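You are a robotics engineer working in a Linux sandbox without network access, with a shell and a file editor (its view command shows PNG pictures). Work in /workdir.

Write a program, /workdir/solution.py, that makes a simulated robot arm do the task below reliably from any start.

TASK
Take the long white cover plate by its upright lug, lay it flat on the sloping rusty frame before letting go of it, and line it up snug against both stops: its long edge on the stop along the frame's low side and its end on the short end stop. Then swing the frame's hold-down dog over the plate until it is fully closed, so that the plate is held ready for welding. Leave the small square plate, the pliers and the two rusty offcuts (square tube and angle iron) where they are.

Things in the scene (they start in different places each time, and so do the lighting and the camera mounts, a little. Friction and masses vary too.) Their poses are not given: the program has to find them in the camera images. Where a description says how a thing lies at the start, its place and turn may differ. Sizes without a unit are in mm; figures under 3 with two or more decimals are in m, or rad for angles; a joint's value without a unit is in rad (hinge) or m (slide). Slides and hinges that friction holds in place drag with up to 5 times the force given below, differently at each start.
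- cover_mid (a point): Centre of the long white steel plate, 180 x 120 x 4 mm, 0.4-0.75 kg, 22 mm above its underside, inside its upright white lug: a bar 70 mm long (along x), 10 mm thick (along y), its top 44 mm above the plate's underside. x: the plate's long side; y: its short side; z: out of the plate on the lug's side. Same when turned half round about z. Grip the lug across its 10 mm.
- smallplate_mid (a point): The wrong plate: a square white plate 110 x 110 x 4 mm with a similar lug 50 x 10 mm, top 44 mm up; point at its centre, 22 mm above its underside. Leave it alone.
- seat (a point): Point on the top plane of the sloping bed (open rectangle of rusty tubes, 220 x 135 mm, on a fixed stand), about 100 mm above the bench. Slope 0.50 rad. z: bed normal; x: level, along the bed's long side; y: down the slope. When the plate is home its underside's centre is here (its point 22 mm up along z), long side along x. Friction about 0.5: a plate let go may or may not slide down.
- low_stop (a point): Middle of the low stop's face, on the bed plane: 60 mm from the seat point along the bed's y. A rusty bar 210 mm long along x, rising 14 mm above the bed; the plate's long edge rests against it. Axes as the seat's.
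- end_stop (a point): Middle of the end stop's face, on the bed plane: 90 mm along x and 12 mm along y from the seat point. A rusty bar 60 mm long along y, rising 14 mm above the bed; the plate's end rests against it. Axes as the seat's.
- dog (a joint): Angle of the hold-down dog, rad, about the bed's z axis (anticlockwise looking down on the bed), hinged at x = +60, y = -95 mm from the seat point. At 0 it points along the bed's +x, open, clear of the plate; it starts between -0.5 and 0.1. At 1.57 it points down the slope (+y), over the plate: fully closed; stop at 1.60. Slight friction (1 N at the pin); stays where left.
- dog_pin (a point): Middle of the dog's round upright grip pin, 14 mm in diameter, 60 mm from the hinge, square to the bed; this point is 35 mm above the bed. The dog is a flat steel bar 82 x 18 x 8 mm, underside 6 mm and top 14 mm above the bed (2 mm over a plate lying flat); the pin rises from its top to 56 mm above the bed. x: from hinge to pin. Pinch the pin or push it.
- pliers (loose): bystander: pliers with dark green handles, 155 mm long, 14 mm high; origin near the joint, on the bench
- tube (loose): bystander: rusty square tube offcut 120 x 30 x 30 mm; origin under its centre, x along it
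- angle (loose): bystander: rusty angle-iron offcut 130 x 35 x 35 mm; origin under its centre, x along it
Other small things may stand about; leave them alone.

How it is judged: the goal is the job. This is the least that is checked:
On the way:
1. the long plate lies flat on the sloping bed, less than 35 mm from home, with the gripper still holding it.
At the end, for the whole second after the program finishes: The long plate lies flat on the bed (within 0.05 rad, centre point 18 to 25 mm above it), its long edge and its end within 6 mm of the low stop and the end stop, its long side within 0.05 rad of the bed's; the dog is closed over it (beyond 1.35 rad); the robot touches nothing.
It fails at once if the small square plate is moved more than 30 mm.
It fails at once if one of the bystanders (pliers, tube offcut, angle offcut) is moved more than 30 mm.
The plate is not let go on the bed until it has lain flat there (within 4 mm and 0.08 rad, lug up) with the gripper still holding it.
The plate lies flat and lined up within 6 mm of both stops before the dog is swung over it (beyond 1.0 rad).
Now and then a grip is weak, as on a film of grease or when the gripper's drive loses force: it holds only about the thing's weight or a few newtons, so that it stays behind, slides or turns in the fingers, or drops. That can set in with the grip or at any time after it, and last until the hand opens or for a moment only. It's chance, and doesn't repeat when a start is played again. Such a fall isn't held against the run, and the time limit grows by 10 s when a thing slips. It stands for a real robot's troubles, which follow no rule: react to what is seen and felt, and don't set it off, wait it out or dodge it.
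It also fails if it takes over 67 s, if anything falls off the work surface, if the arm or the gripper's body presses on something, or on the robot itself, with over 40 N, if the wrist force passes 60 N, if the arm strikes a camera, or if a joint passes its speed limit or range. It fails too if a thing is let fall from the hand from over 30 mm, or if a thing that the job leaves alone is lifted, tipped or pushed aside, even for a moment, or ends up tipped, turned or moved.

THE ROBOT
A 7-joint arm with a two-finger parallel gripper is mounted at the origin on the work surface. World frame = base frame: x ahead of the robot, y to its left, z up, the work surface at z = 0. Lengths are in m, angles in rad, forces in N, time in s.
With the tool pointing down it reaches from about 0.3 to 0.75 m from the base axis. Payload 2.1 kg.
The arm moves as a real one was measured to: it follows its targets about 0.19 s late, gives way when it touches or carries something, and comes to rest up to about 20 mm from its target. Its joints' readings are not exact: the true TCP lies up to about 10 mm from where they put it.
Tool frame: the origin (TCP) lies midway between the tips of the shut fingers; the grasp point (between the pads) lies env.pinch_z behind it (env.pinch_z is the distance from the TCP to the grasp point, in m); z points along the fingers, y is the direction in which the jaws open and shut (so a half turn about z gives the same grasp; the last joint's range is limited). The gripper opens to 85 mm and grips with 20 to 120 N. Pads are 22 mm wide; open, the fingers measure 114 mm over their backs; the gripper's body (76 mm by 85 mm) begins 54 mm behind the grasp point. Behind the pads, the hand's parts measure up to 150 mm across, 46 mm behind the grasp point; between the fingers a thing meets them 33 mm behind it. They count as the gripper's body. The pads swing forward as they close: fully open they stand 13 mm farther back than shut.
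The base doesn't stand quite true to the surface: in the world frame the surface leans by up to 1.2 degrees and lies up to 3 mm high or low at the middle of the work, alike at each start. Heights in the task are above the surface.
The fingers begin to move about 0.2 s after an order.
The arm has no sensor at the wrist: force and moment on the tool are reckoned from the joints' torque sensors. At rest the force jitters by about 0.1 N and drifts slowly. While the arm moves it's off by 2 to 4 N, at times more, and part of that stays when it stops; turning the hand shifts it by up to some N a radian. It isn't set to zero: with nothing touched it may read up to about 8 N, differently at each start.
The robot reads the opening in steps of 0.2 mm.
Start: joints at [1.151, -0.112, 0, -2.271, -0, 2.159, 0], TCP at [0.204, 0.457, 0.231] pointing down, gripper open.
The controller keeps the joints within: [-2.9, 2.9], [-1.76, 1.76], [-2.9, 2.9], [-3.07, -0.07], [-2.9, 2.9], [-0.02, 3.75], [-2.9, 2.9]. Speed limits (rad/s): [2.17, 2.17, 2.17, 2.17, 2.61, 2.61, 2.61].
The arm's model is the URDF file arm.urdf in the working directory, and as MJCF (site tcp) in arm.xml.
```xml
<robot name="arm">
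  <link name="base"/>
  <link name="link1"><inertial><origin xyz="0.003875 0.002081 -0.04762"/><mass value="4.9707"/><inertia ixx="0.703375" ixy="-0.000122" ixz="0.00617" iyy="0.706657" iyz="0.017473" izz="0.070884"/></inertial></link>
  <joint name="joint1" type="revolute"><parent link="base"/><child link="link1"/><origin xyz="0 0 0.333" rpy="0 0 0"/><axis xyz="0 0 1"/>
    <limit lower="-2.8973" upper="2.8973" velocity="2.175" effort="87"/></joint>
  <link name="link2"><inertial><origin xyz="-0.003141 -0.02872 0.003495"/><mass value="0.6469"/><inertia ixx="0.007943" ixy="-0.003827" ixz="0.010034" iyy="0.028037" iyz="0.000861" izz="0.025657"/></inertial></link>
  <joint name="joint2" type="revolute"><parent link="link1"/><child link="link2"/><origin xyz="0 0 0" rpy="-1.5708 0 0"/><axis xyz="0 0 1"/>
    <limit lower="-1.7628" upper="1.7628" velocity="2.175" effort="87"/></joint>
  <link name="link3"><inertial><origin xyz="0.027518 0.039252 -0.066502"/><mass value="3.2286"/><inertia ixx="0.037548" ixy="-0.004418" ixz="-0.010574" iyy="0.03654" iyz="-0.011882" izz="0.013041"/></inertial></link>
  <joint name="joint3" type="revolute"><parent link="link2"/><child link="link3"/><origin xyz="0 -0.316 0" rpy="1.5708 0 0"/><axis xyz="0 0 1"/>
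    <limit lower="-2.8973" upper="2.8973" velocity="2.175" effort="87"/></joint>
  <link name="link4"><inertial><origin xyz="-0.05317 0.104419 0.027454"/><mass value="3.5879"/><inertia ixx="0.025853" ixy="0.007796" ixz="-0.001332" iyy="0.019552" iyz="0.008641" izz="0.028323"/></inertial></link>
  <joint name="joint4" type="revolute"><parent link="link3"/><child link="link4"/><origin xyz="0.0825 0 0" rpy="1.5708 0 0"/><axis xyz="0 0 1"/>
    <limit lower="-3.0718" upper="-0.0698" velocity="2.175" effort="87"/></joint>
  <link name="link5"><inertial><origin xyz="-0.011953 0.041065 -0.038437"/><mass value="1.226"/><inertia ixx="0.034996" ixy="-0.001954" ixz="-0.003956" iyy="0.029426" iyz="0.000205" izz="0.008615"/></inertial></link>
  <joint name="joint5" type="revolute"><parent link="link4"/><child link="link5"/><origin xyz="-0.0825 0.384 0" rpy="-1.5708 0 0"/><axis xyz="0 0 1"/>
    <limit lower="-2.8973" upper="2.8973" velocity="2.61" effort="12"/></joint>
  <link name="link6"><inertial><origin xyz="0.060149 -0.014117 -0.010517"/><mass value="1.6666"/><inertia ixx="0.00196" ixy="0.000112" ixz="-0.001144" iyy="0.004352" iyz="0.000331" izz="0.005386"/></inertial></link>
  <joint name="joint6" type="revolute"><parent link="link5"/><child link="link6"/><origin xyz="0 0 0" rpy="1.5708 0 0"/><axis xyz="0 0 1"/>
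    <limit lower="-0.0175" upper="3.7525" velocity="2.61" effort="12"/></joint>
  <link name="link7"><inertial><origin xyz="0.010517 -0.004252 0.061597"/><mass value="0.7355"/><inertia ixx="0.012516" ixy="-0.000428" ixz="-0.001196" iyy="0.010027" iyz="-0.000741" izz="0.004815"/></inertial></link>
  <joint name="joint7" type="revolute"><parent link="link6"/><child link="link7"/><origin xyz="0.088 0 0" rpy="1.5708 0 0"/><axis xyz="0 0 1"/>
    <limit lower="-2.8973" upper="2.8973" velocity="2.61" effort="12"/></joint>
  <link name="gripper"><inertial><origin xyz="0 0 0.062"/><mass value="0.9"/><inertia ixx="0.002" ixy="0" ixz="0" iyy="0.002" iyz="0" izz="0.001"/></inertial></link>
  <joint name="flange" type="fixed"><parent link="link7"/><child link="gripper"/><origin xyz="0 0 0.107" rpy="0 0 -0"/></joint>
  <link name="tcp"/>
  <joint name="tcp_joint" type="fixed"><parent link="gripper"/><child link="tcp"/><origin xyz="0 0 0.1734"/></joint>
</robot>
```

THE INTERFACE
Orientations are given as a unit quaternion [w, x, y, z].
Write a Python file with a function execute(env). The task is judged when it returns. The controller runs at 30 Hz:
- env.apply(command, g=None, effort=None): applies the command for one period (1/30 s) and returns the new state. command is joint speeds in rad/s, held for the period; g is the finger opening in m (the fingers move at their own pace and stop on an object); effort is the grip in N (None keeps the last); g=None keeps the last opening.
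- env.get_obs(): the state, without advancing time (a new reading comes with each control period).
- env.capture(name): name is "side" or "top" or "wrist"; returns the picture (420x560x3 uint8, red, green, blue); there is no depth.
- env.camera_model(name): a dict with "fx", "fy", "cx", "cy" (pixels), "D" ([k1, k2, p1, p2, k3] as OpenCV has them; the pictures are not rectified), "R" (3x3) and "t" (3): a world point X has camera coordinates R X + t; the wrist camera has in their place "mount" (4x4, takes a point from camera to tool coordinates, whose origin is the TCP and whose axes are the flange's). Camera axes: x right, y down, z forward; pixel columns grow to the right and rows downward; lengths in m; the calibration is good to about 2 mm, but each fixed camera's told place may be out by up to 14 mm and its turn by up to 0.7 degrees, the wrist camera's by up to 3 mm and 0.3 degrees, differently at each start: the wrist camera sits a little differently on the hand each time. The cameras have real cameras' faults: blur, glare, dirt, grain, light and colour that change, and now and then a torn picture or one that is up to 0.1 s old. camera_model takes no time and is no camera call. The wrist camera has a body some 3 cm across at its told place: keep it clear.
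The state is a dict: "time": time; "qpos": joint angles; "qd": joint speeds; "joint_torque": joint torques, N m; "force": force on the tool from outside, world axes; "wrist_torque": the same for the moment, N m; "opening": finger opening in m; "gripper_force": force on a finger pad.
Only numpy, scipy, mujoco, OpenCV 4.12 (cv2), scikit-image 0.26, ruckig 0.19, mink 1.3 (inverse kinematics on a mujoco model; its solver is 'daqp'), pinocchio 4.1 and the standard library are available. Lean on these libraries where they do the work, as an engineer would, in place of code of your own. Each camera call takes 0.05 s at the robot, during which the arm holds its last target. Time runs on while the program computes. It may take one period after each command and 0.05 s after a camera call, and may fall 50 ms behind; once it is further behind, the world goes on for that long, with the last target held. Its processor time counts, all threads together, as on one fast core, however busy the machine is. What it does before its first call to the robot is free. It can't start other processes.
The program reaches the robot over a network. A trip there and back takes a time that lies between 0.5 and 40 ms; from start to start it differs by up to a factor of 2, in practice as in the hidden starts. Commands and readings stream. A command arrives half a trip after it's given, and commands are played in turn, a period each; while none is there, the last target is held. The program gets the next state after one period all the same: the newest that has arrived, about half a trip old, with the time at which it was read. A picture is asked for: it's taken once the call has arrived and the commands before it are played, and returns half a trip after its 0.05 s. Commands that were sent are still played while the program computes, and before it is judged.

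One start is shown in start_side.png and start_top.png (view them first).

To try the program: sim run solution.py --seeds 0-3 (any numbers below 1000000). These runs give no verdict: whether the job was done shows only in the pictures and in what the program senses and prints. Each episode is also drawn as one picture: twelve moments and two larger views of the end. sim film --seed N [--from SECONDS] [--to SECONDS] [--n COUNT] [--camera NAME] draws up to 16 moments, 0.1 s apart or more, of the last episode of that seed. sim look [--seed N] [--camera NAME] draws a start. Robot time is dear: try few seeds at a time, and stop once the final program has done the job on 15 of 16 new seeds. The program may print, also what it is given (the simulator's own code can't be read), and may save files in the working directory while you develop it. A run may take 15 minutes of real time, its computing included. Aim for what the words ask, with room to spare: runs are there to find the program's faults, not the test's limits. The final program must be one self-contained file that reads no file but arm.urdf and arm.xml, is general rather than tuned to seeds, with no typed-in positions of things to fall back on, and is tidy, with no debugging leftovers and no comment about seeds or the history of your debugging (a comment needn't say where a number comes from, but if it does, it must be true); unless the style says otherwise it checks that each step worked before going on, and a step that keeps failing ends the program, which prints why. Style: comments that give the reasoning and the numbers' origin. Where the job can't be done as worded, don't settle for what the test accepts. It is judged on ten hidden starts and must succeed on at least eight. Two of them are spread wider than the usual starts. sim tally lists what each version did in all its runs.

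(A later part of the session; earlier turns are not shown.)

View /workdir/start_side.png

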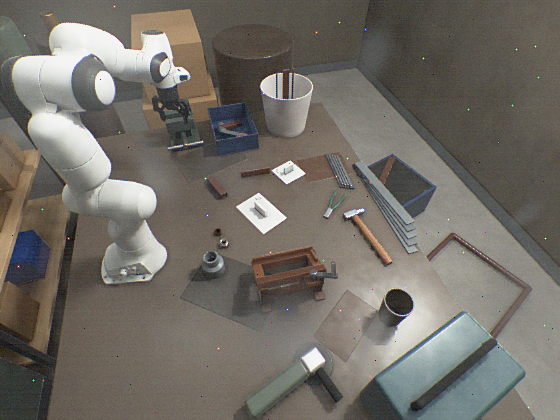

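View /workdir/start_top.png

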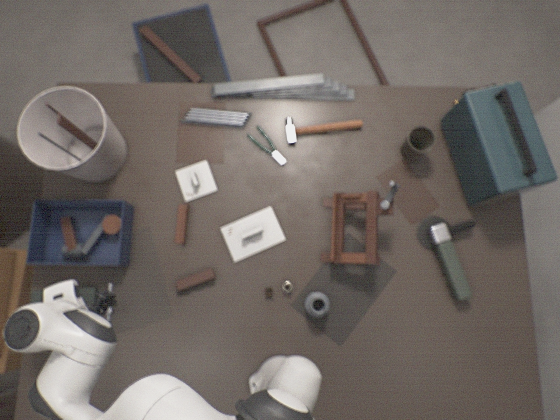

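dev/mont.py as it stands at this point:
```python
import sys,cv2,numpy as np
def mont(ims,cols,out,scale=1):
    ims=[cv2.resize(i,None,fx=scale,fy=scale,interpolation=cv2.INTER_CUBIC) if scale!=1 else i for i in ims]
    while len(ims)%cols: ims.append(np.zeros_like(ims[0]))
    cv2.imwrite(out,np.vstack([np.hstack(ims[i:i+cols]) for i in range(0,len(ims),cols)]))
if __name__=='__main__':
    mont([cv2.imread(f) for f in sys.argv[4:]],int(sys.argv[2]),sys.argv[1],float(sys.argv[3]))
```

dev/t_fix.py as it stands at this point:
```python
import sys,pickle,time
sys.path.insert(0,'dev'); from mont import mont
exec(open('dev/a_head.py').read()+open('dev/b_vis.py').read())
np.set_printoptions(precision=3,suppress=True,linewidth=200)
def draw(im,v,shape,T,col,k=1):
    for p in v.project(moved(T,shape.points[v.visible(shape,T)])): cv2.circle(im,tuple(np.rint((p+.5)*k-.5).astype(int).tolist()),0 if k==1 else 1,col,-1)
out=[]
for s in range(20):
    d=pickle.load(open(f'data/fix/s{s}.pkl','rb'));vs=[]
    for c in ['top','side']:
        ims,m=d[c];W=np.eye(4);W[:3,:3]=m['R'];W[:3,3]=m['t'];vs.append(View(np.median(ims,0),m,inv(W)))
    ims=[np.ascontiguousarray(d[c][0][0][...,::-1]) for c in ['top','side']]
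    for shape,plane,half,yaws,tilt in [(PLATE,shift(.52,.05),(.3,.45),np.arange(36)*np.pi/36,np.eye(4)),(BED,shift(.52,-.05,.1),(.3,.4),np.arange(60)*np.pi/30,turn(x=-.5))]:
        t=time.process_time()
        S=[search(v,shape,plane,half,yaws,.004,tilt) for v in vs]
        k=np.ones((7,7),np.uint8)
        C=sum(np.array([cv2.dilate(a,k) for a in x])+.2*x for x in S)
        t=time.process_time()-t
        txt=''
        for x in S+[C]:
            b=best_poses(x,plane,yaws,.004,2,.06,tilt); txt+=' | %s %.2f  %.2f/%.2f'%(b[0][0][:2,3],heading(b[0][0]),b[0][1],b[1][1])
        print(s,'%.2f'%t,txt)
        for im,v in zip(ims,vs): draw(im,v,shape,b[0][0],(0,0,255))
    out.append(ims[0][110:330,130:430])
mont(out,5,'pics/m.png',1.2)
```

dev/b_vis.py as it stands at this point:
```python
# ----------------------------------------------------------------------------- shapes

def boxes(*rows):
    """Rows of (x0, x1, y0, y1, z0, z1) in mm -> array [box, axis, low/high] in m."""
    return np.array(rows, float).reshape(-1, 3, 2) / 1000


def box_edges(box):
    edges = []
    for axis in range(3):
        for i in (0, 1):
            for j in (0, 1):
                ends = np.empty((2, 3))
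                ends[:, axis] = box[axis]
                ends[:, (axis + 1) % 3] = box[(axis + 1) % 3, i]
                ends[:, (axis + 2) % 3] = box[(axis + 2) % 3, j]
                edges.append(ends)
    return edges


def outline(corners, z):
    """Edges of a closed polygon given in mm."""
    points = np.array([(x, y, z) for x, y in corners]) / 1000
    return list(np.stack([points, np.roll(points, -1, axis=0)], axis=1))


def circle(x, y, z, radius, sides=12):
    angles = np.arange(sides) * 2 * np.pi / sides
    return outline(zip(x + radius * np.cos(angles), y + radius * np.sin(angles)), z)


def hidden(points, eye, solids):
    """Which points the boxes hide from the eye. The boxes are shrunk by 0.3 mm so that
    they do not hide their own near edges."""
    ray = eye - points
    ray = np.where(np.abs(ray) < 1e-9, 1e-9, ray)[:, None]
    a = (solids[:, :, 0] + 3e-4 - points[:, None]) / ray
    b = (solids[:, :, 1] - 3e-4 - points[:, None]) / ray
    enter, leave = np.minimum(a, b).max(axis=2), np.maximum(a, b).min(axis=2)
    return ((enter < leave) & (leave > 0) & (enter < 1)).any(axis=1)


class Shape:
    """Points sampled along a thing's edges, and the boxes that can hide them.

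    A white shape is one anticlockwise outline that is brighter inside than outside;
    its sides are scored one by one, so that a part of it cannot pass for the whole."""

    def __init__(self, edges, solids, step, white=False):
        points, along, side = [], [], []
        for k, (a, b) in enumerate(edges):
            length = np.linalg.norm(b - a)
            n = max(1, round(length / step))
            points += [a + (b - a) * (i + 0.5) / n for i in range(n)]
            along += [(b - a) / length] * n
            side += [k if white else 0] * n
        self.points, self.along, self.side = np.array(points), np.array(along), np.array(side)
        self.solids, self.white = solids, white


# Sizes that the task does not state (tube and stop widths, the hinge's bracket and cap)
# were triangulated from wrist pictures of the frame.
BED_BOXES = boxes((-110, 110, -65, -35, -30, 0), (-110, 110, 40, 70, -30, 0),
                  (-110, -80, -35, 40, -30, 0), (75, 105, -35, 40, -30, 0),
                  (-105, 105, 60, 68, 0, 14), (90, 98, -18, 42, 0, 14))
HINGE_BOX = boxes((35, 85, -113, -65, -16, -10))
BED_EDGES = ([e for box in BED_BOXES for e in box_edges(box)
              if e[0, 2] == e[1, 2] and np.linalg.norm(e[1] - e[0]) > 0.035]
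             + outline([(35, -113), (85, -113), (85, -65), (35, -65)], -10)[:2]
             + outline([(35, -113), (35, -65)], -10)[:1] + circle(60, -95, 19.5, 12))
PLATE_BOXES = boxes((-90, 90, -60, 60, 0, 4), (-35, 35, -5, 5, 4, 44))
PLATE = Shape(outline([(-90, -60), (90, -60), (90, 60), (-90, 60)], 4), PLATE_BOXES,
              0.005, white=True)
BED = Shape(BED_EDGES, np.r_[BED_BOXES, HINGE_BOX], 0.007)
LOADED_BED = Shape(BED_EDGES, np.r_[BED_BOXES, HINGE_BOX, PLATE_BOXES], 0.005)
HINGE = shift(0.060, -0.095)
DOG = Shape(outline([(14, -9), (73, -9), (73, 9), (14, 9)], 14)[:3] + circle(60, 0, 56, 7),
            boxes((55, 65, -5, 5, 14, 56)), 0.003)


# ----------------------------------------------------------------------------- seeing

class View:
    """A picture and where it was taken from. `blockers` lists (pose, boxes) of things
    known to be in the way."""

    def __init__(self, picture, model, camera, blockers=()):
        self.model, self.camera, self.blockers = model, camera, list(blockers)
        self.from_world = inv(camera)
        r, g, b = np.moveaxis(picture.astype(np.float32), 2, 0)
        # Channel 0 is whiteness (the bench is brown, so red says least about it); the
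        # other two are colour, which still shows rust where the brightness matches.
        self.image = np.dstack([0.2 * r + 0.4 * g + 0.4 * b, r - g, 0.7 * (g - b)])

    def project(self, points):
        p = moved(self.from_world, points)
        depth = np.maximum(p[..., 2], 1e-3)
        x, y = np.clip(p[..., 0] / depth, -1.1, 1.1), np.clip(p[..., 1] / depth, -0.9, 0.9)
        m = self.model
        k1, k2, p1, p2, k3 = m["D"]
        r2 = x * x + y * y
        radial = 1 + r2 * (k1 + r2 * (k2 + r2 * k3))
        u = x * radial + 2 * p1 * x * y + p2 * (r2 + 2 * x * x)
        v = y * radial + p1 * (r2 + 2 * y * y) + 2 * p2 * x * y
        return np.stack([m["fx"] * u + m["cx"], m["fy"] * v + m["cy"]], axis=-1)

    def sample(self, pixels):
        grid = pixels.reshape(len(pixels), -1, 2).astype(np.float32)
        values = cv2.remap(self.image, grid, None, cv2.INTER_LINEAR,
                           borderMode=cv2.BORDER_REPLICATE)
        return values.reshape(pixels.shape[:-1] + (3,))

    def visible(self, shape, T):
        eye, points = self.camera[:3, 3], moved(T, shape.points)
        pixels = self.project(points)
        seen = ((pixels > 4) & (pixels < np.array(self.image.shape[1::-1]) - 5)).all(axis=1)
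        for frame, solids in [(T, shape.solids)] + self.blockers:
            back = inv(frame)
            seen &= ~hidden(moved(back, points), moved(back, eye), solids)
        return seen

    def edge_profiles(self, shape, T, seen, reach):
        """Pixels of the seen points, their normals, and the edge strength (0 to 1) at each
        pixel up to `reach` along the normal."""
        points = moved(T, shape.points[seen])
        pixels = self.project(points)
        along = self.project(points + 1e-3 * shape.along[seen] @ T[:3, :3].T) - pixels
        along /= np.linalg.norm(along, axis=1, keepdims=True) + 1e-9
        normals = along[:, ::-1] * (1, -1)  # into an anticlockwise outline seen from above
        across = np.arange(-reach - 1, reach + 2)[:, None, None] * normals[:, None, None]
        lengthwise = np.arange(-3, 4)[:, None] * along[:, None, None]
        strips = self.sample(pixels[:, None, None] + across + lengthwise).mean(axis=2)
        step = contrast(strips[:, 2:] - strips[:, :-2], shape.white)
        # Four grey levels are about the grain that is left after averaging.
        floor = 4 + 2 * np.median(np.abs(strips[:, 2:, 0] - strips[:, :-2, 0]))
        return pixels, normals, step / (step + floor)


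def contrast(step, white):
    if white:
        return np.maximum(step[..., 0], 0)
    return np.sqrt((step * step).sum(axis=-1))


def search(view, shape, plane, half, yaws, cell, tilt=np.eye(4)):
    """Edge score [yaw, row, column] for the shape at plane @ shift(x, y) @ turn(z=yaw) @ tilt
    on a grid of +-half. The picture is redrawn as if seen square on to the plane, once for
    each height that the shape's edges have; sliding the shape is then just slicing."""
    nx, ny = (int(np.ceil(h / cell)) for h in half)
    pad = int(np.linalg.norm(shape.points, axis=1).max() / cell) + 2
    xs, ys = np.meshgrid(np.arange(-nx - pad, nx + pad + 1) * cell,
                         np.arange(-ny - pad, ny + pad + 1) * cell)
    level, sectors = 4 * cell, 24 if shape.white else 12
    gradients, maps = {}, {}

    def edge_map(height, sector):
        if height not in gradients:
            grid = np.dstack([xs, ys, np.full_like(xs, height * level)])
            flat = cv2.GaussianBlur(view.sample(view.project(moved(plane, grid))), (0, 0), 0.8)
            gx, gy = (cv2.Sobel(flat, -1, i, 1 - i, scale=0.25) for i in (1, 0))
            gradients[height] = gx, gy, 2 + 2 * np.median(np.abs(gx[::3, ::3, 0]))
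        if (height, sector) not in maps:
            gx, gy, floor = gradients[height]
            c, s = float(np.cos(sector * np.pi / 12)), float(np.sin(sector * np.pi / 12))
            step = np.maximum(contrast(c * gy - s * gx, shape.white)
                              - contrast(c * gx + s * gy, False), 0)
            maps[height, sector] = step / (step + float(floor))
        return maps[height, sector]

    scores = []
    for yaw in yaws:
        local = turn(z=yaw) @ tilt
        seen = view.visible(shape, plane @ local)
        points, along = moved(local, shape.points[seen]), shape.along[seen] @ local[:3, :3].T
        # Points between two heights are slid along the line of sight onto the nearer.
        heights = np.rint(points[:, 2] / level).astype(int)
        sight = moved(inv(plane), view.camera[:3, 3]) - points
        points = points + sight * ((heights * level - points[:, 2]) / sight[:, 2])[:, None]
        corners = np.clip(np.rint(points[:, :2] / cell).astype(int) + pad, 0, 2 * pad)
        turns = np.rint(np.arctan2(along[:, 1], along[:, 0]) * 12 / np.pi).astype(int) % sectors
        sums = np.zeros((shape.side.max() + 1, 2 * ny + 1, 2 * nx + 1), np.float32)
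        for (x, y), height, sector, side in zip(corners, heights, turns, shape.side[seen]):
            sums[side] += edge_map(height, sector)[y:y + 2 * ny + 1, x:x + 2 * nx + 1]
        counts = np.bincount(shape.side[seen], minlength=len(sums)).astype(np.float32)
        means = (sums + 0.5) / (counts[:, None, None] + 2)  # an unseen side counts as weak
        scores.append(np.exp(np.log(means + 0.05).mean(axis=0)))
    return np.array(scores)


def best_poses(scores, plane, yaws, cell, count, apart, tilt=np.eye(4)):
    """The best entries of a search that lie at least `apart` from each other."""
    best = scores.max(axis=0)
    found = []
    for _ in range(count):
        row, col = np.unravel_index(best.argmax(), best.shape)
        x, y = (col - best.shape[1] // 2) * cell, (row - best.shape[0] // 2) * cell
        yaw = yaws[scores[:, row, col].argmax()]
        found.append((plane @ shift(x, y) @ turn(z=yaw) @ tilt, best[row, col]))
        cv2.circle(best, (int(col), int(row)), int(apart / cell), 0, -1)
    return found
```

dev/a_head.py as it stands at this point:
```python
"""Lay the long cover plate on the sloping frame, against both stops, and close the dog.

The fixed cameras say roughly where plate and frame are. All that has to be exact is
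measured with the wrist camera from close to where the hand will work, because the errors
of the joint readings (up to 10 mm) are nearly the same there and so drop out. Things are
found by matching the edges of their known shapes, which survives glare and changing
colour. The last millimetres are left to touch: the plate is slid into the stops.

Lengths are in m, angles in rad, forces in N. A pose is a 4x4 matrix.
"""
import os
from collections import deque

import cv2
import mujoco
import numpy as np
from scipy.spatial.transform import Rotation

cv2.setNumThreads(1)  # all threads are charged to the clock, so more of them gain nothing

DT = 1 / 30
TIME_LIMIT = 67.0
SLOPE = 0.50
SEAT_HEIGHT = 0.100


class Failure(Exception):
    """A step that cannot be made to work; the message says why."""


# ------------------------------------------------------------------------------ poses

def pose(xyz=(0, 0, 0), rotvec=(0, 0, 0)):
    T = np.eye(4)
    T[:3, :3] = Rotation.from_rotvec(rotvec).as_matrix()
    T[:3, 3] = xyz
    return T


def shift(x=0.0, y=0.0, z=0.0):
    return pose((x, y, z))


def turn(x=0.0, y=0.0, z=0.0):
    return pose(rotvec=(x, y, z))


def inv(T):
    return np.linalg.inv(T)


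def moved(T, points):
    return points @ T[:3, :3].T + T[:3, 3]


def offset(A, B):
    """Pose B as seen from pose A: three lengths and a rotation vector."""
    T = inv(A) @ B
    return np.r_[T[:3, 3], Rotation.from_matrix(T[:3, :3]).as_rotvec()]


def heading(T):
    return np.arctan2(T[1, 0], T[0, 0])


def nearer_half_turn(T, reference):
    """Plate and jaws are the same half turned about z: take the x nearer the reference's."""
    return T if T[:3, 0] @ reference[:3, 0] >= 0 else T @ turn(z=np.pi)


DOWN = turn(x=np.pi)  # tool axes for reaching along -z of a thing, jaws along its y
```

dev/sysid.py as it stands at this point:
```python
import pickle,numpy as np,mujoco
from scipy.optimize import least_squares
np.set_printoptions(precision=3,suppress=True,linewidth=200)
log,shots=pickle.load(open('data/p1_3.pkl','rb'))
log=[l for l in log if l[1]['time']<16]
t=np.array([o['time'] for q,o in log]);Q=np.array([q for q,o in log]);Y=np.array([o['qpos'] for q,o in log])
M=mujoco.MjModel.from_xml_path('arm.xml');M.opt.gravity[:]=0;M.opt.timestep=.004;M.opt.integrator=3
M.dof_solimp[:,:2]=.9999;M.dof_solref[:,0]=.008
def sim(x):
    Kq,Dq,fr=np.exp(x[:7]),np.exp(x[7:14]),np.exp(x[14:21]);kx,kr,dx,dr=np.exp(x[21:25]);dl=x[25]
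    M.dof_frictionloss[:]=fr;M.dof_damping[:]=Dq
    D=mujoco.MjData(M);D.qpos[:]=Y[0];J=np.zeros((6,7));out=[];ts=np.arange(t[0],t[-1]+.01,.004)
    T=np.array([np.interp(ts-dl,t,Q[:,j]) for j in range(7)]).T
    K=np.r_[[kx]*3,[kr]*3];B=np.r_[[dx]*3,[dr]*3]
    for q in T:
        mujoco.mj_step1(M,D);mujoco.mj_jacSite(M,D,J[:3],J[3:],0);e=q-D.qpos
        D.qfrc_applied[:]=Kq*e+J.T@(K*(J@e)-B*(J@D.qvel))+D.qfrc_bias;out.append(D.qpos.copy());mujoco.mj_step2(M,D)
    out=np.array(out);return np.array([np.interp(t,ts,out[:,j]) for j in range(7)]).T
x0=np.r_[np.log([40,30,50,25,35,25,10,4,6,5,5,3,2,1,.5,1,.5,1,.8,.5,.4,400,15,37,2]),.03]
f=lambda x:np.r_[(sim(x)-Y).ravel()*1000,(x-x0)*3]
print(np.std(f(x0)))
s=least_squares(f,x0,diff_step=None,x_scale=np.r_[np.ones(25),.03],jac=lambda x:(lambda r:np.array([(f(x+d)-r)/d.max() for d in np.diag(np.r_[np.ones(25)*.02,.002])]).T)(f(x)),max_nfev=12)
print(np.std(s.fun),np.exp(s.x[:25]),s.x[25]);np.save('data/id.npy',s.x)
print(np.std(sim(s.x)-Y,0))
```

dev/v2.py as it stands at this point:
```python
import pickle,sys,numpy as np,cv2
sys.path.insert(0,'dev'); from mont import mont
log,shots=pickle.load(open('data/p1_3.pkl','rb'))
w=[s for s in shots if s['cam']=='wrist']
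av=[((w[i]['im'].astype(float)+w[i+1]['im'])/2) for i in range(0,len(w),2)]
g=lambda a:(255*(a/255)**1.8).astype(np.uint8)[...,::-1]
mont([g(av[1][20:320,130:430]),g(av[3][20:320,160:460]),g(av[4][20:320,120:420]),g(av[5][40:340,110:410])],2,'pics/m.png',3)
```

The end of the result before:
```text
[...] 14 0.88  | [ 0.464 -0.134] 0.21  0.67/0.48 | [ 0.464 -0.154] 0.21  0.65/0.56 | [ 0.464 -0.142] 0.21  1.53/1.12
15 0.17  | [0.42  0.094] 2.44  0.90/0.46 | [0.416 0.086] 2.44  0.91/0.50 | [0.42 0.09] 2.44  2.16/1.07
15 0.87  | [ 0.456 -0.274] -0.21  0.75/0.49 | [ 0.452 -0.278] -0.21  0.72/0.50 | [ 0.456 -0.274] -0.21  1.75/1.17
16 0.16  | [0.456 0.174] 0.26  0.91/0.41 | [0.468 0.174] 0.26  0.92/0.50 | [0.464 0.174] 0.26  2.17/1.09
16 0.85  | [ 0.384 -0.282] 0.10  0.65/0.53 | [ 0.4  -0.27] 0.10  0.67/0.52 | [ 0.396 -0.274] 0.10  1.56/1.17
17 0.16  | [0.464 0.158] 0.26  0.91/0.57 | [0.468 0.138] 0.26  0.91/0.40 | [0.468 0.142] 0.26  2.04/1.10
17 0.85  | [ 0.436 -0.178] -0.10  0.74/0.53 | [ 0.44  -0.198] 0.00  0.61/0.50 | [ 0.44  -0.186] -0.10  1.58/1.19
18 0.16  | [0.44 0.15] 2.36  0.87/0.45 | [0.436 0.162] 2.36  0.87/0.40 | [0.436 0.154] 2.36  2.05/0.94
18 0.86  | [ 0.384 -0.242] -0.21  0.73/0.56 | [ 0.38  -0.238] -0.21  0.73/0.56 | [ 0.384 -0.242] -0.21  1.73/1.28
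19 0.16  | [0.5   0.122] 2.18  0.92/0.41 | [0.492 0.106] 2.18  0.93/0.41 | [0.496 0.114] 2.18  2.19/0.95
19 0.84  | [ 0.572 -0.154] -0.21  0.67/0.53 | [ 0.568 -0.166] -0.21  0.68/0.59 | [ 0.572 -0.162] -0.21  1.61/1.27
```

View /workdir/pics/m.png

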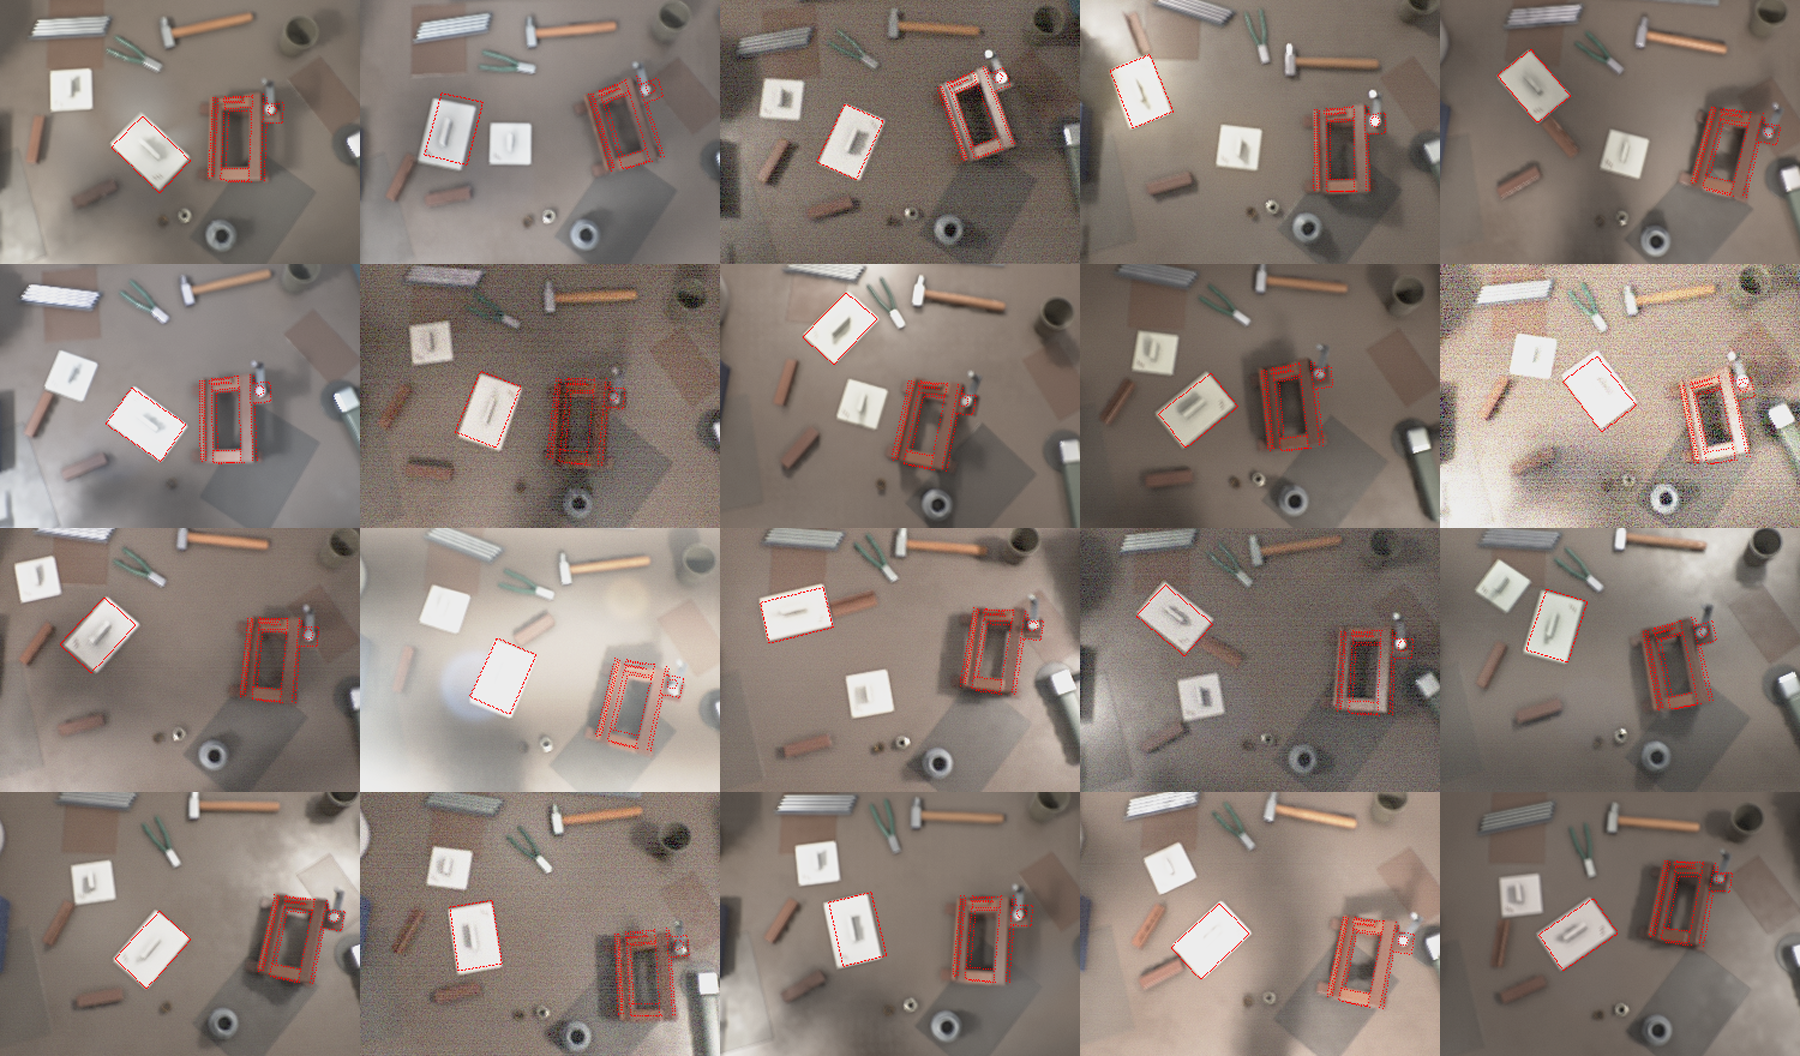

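```bash
cd /workdir; python - <<'E'
s=open('dev/b_vis.py').read()
s=s.replace('''        """Pixels of the seen points, their normals, and the edge strength (0 to 1) at each
        pixel up to `reach` along the normal."""''','''        """Pixels of the seen points, their normals, and the contrast across the edge at
        each pixel up to `reach` along the normal, as a multiple of the picture's grain."""''')
s=s.replace("return pixels, normals, step / (step + floor)","return pixels, normals, step / floor")
open('dev/b_vis.py','w').write(s)
E
cat > dev/c_fit.py <<'E'
def support(view, shape, T, seen=None):
    """0 to 1: how well the picture shows the shape's edges within a pixel of pose T."""
    seen = view.visible(shape, T) if seen is None else seen
    if seen.sum() < 12:
        return 0.0
    step = view.edge_profiles(shape, T, seen, 3)[2]
    near = step[:, 2:5].max(axis=1)
    strength = near / (near + 1) * near / (step.max(axis=1) + 1e-6)
    sides = [strength[shape.side[seen] == k] for k in range(shape.side.max() + 1)]
    means = [side.mean() for side in sides if len(side) >= 5]
    if shape.white and len(means) < 3:  # fewer sides do not fix the plate's place
        return 0.0
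    return float(np.exp(np.mean(np.log(np.array(means) + 0.01))))


def fit(view, shape, start, spread, blurs=(4, 3, 2, 1.5, 1, 1)):
    """Refine a pose in all six directions; `spread` says how far each may be from `start`.

    Every edge point is drawn to the contrast peaks along its normal, weighted by their
    strength and nearness. The nearness narrows step by step, which drops shadows and
    neighbouring edges. Returns the pose and its support."""
    T, prior = start, np.diag(1 / np.square(spread))
    for blur in blurs:
        seen = view.visible(shape, T)
        if seen.sum() < 12:
            return start, 0.0
        reach = int(2 * blur) + 2
        pixels, normals, step = view.edge_profiles(shape, T, seen, reach)
        left, mid, right = step[:, :-2], step[:, 1:-1], step[:, 2:]
        peak = (mid > left) & (mid >= right)
        place = np.arange(1 - reach, reach) + np.where(
            peak, 0.5 * (left - right) / np.minimum(left - 2 * mid + right, -1e-6), 0)
        strength = peak * (mid / (mid + 2)) ** 2

        def across(pose_):
            return ((view.project(moved(pose_, shape.points[seen])) - pixels) * normals).sum(1)

        J = np.stack([across(T @ pose(d[:3], d[3:])) for d in np.eye(6) * 1e-4], 1) / 1e-4
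        for _ in range(3):
            gap = place - across(T)[:, None]
            weight = strength * np.exp(-0.5 * (gap / blur) ** 2)
            # Neighbouring points share their errors, so each counts as a 2 px measurement.
            weight /= (weight.sum(axis=1, keepdims=True) + 0.08) * 2.0 ** 2
            d = np.linalg.solve(J.T @ (J * weight.sum(axis=1)[:, None]) + prior,
                                J.T @ (weight * gap).sum(axis=1) - prior @ offset(start, T))
            T = T @ pose(d[:3], d[3:])
    return T, support(view, shape, T)


def best_fit(view, shape, starts, spread):
    return max((fit(view, shape, T, spread) for T in starts), key=lambda result: result[1])


def rough_poses(views, shape, height, yaws, tilt=np.eye(4)):
    """The likeliest places within the arm's reach, from the two fixed cameras together."""
    cell, plane = 0.004, shift(0.52, 0, height)  # the middle of the 0.3 to 0.75 m reach
    # Each camera's told pose may misplace a thing by some 20 mm, so its scores are spread
    # that far before adding; a little of the sharp score keeps the peaks well defined.
    spread = np.ones((11, 11), np.uint8)
    total = 0
    for view in views:
        scores = search(view, shape, plane, (0.30, 0.48), yaws, cell, tilt)
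        total = total + np.array([cv2.dilate(s, spread) for s in scores]) + 0.2 * scores
    return [T for T, _ in best_poses(total, plane, yaws, cell, 3, 0.06, tilt)]


def find_bed(view, guess):
    cell, tilt = 0.002, turn(x=-SLOPE)
    yaws = heading(guess) + np.linspace(-0.15, 0.15, 9)
    starts = []
    for height in (-0.008, 0.008):  # bench, base and joint readings all shift the height
        plane = shift(*guess[:3, 3]) @ shift(z=height)
        scores = search(view, BED, plane, (0.045, 0.045), yaws, cell, tilt)
        starts += [T for T, _ in best_poses(scores, plane, yaws, cell, 3, 0.005, tilt)]
    # The base leans by up to 0.02 rad, and the joint readings add about as much.
    return best_fit(view, BED, starts, (0.02, 0.02, 0.015, 0.025, 0.025, 0.05))


def find_plate(view, planes, half, yaws, tilt_spread=0.02):
    """The plate lying in or near one of the planes, within +-half of its origin."""
    cell, starts = 0.003, []
    for plane in planes:
        scores = search(view, PLATE, plane, (half, half), yaws, cell)
        starts += best_poses(scores, plane, yaws, cell, 2, 0.006)
    starts = [T for T, _ in sorted(starts, key=lambda start: -start[1])[:6]]
    return best_fit(view, PLATE, starts, (0.02, 0.02, 0.02, tilt_spread, tilt_spread, 0.1))


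def find_dog(view, bed):
    """The dog's angle and its support, trying the whole of its swing."""
    angles = np.arange(-0.65, 1.68, 0.015)
    scores = [support(view, DOG, bed @ HINGE @ turn(z=a)) for a in angles]
    scores = np.convolve(scores, [0.25, 0.5, 0.25], "same")
    return angles[scores.argmax()], scores.max()


E
cat > dev/d_arm.py <<'E'
# ----------------------------------------------------------------------------- moving

class Arm:
    """Joint targets for a soft, sticky arm, and the pictures taken from it.

    `wanted` is where the joints should be. The target sent adds `slack`, which takes up
    the joints' friction in the direction of travel, and `bias`, which is learnt while
    settling and carries the load."""

    # Somewhat under how far each joint was measured to stop short of its target.
    SLACK = np.array([0.003, 0.014, 0.003, 0.015, 0.017, 0.016, 0.015])
    SPEED = np.array([1.3, 1.2, 1.2, 1.2, 1.5, 1.5, 1.8])  # peak rad/s, under 70 % of the limits
    LAG = 6  # periods; the arm follows 0.19 s late

    def __init__(self, env):
        self.env = env
        here = os.path.dirname(os.path.abspath(globals().get("__file__", "arm.xml")))
        path = "arm.xml" if os.path.exists("arm.xml") else os.path.join(here, "arm.xml")
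        self.model = mujoco.MjModel.from_xml_path(path)
        self.data = mujoco.MjData(self.model)
        self.solver = mink.Configuration(self.model)
        self.reach = mink.FrameTask("tcp", "site", position_cost=1.0, orientation_cost=0.3)
        # The spare seventh freedom keeps joint 3 at zero: the elbow stays up.
        self.elbow = mink.PostureTask(self.model, cost=[0, 0, 0.03, 0, 0, 0, 0])
        self.elbow.set_target(np.zeros(7))
        self.limits = [mink.ConfigurationLimit(self.model, min_distance_from_limits=0.1)]
        self.state = env.get_obs()
        self.upright = self.state["qpos"].copy()
        self.wanted, self.sent = self.upright.copy(), self.upright.copy()
        self.slack, self.bias = np.zeros(7), np.zeros(7)
        self.past = deque([self.wanted] * self.LAG, self.LAG)
        self.forces = deque([self.state["force"]], 4)
        self.jaws = (None, None)
        self.holding = False

    def tool(self, q=None):
        self.data.qpos[:] = self.state["qpos"] if q is None else q
        mujoco.mj_kinematics(self.model, self.data)
        T = shift(*self.data.site("tcp").xpos)
        T[:3, :3] = self.data.site("tcp").xmat.reshape(3, 3)
        return T

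    def force(self):
        return np.mean(self.forces, axis=0)

    def joints_for(self, T, seed=None):
        """Joints for a tool pose. Without a seed, start from the elbow-up posture turned
        towards the pose, so that the solution cannot be on another branch."""
        if seed is None:
            seed = self.upright.copy()
            seed[0] = np.arctan2(T[1, 3], T[0, 3])
            seed[6] = np.clip((seed[0] - heading(T) + np.pi) % (2 * np.pi) - np.pi, -2.7, 2.7)
        self.solver.update(seed)
        self.reach.set_target(mink.SE3.from_matrix(T))
        for _ in range(60):
            step = mink.solve_ik(self.solver, [self.reach, self.elbow], 1.0, "daqp",
                                 damping=1e-5, limits=self.limits)
            self.solver.integrate_inplace(step / max(1, np.abs(step).max() / 0.3), 1.0)
            if np.abs(step).max() < 1e-3:
                break
        miss = offset(self.tool(self.solver.q), T)
        if np.linalg.norm(miss[:3]) > 0.002 or np.linalg.norm(miss[3:]) > 0.02:
            raise Failure(f"the arm cannot reach {np.round(T[:3, 3], 3)}")
        return self.solver.q.copy()

    def tick(self, q=None):
        if q is not None:
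            self.slack = np.clip(self.slack + 4 * (q - self.wanted), -self.SLACK, self.SLACK)
            self.wanted = q
        self.past.append(self.wanted)
        speed = (self.wanted + self.slack + self.bias - self.sent) / DT
        speed = np.clip(speed, -1.2 * self.SPEED, 1.2 * self.SPEED)
        self.sent = self.sent + speed * DT
        self.state = self.env.apply(speed, *self.jaws)
        self.forces.append(self.state["force"])
        if self.holding and self.state["opening"] < 0.005:  # half the lug's thickness
            self.holding = False
            raise Dropped("the plate has slipped out of the fingers")

    def wait(self, seconds):
        for _ in range(round(seconds / DT)):
            self.tick()

    def settle(self, within=0.0015, patience=1.2):
        """Learn `bias` until the tool is where it is wanted. Only for use in free space."""
        goal = self.tool(self.wanted)
        for n in range(round(patience / DT)):
            if n >= self.LAG:
                miss = offset(goal, self.tool())
                if (np.linalg.norm(miss[:3]) < within and np.linalg.norm(miss[3:]) < 5 * within
                        and np.abs(self.state["qd"]).max() < 0.03):
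                    return
                # A joint that sticks is urged hard; one that moves, gently, for the lag.
                gain = np.where(np.abs(self.state["qd"]) < 0.012, 6.0, 1.5)
                self.bias = np.clip(self.bias + gain * DT * (self.wanted - self.state["qpos"]),
                                    -0.06, 0.06)
            self.tick()

    def follow(self, joints, seconds, guard=None):
        """Run through the listed joint positions, starting and stopping smoothly. Returns
        False, after backing off the load, if the force changed by more than `guard`."""
        path = CubicSpline(np.linspace(0, 1, len(joints)), joints)
        # A cosine profile peaks at pi / 2 times its mean speed.
        steepest = (np.abs(path(np.linspace(0, 1, 30), 1)) / self.SPEED).max()
        count = int(np.ceil(max(seconds, steepest * np.pi / 2) / DT))
        before = self.force()
        for i in range(1, count + 1):
            self.tick(path(0.5 - 0.5 * np.cos(np.pi * i / count)))
            if guard and np.linalg.norm(self.force() - before) > guard:
                self.yield_()
                return False
        return True

    def yield_(self):
        """Stay where the arm is, instead of pressing on to where it was sent."""
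        self.wanted, self.slack = self.state["qpos"].copy(), np.zeros(7)
        self.wait(0.2)

    def travel(self, T, pace=1.0):
        """A free move in joint space, between poses that are clear of everything."""
        q = self.joints_for(T)
        steps = (np.abs(q - self.wanted) / self.SPEED).max()
        # The root of the distance keeps the acceleration of short moves low too.
        if not self.follow([self.wanted, q], max(1.6 * steps, 1.5 * np.sqrt(steps), 0.3) / pace,
                           guard=30):
            raise Failure("the arm ran into something")

    def along(self, poses, seconds, guard):
        joints = [self.wanted]
        for T in poses:
            joints.append(self.joints_for(T, joints[-1]))
        return self.follow(joints, seconds, guard)

    def straight(self, T, speed=0.15, guard=22):
        start = self.tool(self.wanted)
        d = offset(start, T)
        seconds = 0.3 + max(np.linalg.norm(d[:3]) / speed, np.linalg.norm(d[3:]))
        return self.along([start @ pose(s * d[:3], s * d[3:]) for s in (0.25, 0.5, 0.75, 1)],
                          seconds, guard)

    def set_jaws(self, opening, effort=None):
        self.jaws = (opening, effort)

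    def wait_for_jaws(self):
        """Wait out the fingers' 0.2 s delay and then until they stop; returns the opening."""
        self.wait(0.3)
        last = deque(maxlen=4)
        for _ in range(60):
            self.tick()
            last.append(self.state["opening"])
            if len(last) == 4 and np.ptp(last) < 3e-4:
                break
        return self.state["opening"]

    def picture(self, name, count):
        """The median of several pictures has less grain and no tear."""
        return np.median([self.env.capture(name) for _ in range(count)], axis=0)

    def fixed_view(self, name):
        model = self.env.camera_model(name)
        from_world = shift(*model["t"])
        from_world[:3, :3] = model["R"]
        return View(self.picture(name, 3), model, inv(from_world))

    def wrist_view(self, count=3, still=True):
        """A wrist picture. One may be 0.1 s old, so by default the arm rests that long first."""
        calm = 0
        for _ in range(30 if still else 0):
            self.tick()
            calm = calm + 1 if np.abs(self.state["qd"]).max() < 0.025 else 0
            if calm >= 3:
                break
        before = self.state["qpos"]
        picture = self.picture("wrist", count)
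        self.tick()
        tool = self.tool((before + self.state["qpos"]) / 2)
        model = self.env.camera_model("wrist")
        # The parts of the hand that the camera sees: pads, linkages and palm.
        half = 500 * self.state["opening"]
        tip = 3 - 13 * (half / 42.5) ** 2
        hand = boxes((-14, 14, half - 3, half + 19, -60, tip),
                     (-14, 14, -half - 19, 3 - half, -60, tip),
                     (-18, 18, half - 14, 80, -110, tip - 40),
                     (-18, 18, -80, 14 - half, -110, tip - 40), (-12, 12, -40, 40, -110, -72))
        view = View(picture, model, tool @ model["mount"], [(tool, hand)])
        view.tool = tool
        return view


E
python - <<'E'
s=open('/workdir/dev/a_head.py').read()
s=s.replace("import mujoco\n","import mink\nimport mujoco\n").replace("from scipy.spatial","from scipy.interpolate import CubicSpline\nfrom scipy.spatial")
s=s.replace('''says why."""
''','''says why."""


class Setback(Exception):
    """A step that went wrong but can be tried again."""


class Dropped(Setback):
    """The plate is no longer in the hand."""
''')
open('/workdir/dev/a_head.py','w').write(s)
E
cat > dev/t_arm.py <<'E'
import sys,pickle,time
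sys.path.insert(0,'dev'); from mont import mont
exec(''.join(open(f'dev/{f}.py').read() for f in ['a_head','b_vis','c_fit','d_arm']))
np.set_printoptions(precision=1,suppress=True,linewidth=200)
class Env:
    def __init__(s,fs):
        x=np.load('data/id.npy');s.Kq,Dq,fr=np.exp(x[:7]),np.exp(x[7:14]),np.exp(x[14:21]);kx,kr,dx,dr=np.exp(x[21:25])
        M=s.M=mujoco.MjModel.from_xml_path('arm.xml');M.opt.gravity[:]=0;M.opt.timestep=DT/8;M.opt.integrator=3;M.dof_solimp[:,:2]=.9999;M.dof_solref[:,0]=.009
        M.dof_frictionloss[:]=fr*fs;M.dof_damping[:]=Dq;s.D=mujoco.MjData(M);s.D.qpos[:]=[1.151,-.112,0,-2.271,0,2.159,0];s.q=s.D.qpos.copy();s.buf=deque([s.q]*3,3)
        s.K=np.r_[[kx]*3,[kr]*3];s.B=np.r_[[dx]*3,[dr]*3];s.load=0
    def get_obs(s): return dict(time=s.D.time,qpos=s.D.qpos.copy(),qd=s.D.qvel+np.random.randn(7)*.003,force=np.zeros(3),opening=.08)
    def apply(s,v,g=None,e=None):
        s.q=s.q+v*DT;q=s.buf[0];s.buf.append(s.q);J=np.zeros((6,7));M,D=s.M,s.D
        for i in range(8):
            mujoco.mj_step1(M,D);mujoco.mj_jacSite(M,D,J[:3],J[3:],0);e=q-D.qpos
            D.qfrc_applied[:]=s.Kq*e+J.T@(s.K*(J@e)-s.B*(J@D.qvel))+D.qfrc_bias-J[2]*s.load;mujoco.mj_step2(M,D)
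        return s.get_obs()
for fs in (.6,1,1.4):
    e=Env(fs);a=Arm(e)
    def rep(T):
        t=e.D.time;a.settle();t=e.D.time-t;m=offset(T,a.tool());a.wait(.3);print(fs,'%.2f'%t,m*1000,offset(T,a.tool())*1000)
    T=shift(.5,.15,.15)@turn(z=.7)@DOWN;t=time.process_time();a.travel(T);print(e.D.time,time.process_time()-t);rep(T)
    T=T@shift(.01,-.01,.08);a.straight(T);rep(T)
    T=T@shift(-.002,.002,.05);a.straight(T);rep(T)
    e.load=6;T=T@shift(0,0,-.12);a.straight(T);rep(T)
    T=shift(.45,-.2,.1)@turn(x=-.5)@shift(z=.07)@DOWN;a.travel(T);rep(T)
    T=T@shift(0,0,.04);a.straight(T);rep(T)
# vision on the first survey
np.set_printoptions(precision=3)
def draw(im,v,shape,T,col,k=1):
    for p in v.project(moved(T,shape.points[v.visible(shape,T)])): cv2.circle(im,tuple(np.rint((p+.5)*k-.5).astype(int).tolist()),1,col,-1)
log,shots=pickle.load(open('data/p1_3.pkl','rb'));w=[s for s in shots if s['cam']=='wrist'][1::2];out=[]
for s in w[:6]:
    v=View(s['im'],s['model'],s['T']@s['model']['mount']);t=time.process_time()
    B,q=find_bed(v,shift(.47,-.15,.1)@turn(z=-.1)@turn(x=-.5));t1=time.process_time();d=find_dog(v,B);t2=time.process_time()
    P,qp=find_plate(v,[shift(.456,.07)],.04,.79+np.linspace(-.15,.15,7))
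    print(B[:3,3],Rotation.from_matrix(B[:3,:3]).as_euler('ZYX'),'%.2f'%q,np.array(d),P[:3,3],Rotation.from_matrix(P[:3,:3]).as_euler('ZYX'),'%.2f'%qp,np.diff([t,t1,t2,time.process_time()]))
    im=cv2.resize(s['im'][...,::-1],None,fx=2,fy=2);draw(im,v,BED,B,(255,0,0),2);draw(im,v,DOG,B@HINGE@turn(z=d[0]),(0,200,0),2);draw(im,v,PLATE,P,(0,0,255),2);out.append(im[:720,200:1050])
mont([out[i] for i in (1,2,3,5)],2,'pics/m.png')
E
python dev/t_arm.py
```

View /workdir/pics/m.png

```text
1.2333333333333303 0.008846949999999909
0.6 1.03 [ 1.1  0.1  0.5 -0.9  2.2  0.2] [ 0.3 -0.2  1.1 -0.1  0.5  0.4]
0.6 1.20 [-0.2  0.4  2.3 -0.1 -0.5  0.2] [ 1.3 -0.4  1.6 -0.8  1.2 -2.5]
0.6 1.20 [-1.  -1.5 -0.8  2.2 -5.3 -1. ] [ 0.7  0.5 -4.8 -0.6  1.7  1.4]
0.6 1.03 [ 0.7 -0.2  1.1  1.2 -2.9  0.1] [ 2.7  0.6 -0.2 -1.   2.4  0.1]
0.6 1.20 [-0.4  1.6 -3.5 -6.   4.   1.4] [-2.7 -0.2  1.4 -4.2 -6.7 -2.1]
0.6 1.20 [-1.9 -0.9  0.5 -1.  -3.7 -1.9] [-1.6 -1.2 -0.1 -1.2 -2.4 -2.6]
1.2333333333333303 0.007142379999999893
1 1.20 [ 2.3  0.2 -0.3 -3.1  7.5 -0.5] [ 1.3 -0.3  1.3 -1.4  3.5 -0.5]
1 1.20 [-0.7  2.   1.6  0.8 -2.6  3.5] [ 1.1  0.4 -0.6 -0.8  1.2 -1.5]
1 1.20 [ 2.9 -0.1  3.   0.1 -0.4 -2.1] [ 5.9  1.   1.1 -2.   4.8 -1.1]
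1 1.20 [-0.5 -0.3 -1.8 -0.   0.3  1.3] [-0.3 -0.8 -1.8  0.   0.2  0.2]
1 1.20 [-2.7 -1.4 -1.9 -3.3 -0.7  0.7] [-0.6  0.5 -3.1 -4.1  2.7  0.2]
1 1.20 [-1.6 -1.7  3.6  2.9 -5.1  1.8] [ 0.3 -1.1 -0.1  1.3  2.8  2.1]
1.2333333333333303 0.006941070000000105
1.4 1.20 [ 1.6  1.7  0.1 -2.9  6.7 -3.1] [ 1.2  1.4  1.3 -2.   4.6 -3.3]
1.4 1.20 [-4.   0.2  5.1  2.5 -6.9  3.7] [-2.3  1.3  1.1 -0.5  0.1  3.4]
1.4 1.20 [ 1.5 -0.8  6.2 -0.7  2.2 -3.3] [ 2.5 -0.5  5.7 -1.3  3.8 -1.9]
1.4 1.20 [-2.9 -0.7 -1.2  2.1 -5.   1.8] [-1.1 -0.9 -5.6 -1.1  2.7  0. ]
1.4 1.20 [-2.3  1.1 -4.6 -6.8  0.4  7.4] [-3.7 -1.1 -1.6 -6.4 -7.  -2.4]
1.4 1.20 [ 2.4  1.1  1.  -1.  -0.5  1. ] [ 0.8 -2.   2.   1.8 -1.2 -2.6]
[ 0.492 -0.163  0.108] [-0.041 -0.005 -0.57 ] 0.56 [-0.65  0.  ] [0.471 0.058 0.009] [ 0.825 -0.002 -0.014] 0.66 [0.237 0.013 0.029]
[ 0.476 -0.167  0.102] [-0.03  -0.01  -0.544] 0.56 [0.01  0.626] [ 0.454  0.048 -0.003] [ 0.82   0.009 -0.009] 0.63 [0.383 0.059 0.028]
[ 0.476 -0.16   0.102] [-0.019 -0.004 -0.5  ] 0.54 [0.025 0.591] [0.444 0.061 0.   ] [0.89 0.   0.  ] 0.00 [0.387 0.06  0.004]
[ 0.48  -0.159  0.104] [-0.018 -0.007 -0.532] 0.57 [0.025 0.697] [0.455 0.059 0.   ] [ 0.832  0.    -0.   ] 0.00 [0.384 0.059 0.02 ]
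[ 0.479 -0.166  0.091] [-0.024 -0.003 -0.465] 0.59 [0.01  0.602] [ 0.453  0.051 -0.005] [ 0.822  0.002 -0.012] 0.52 [0.371 0.06  0.027]
[ 0.481 -0.16   0.105] [-0.03   0.009 -0.545] 0.59 [0.01  0.541] [0.456 0.058 0.001] [0.816 0.    0.   ] 0.00 [0.375 0.058 0.017]
```

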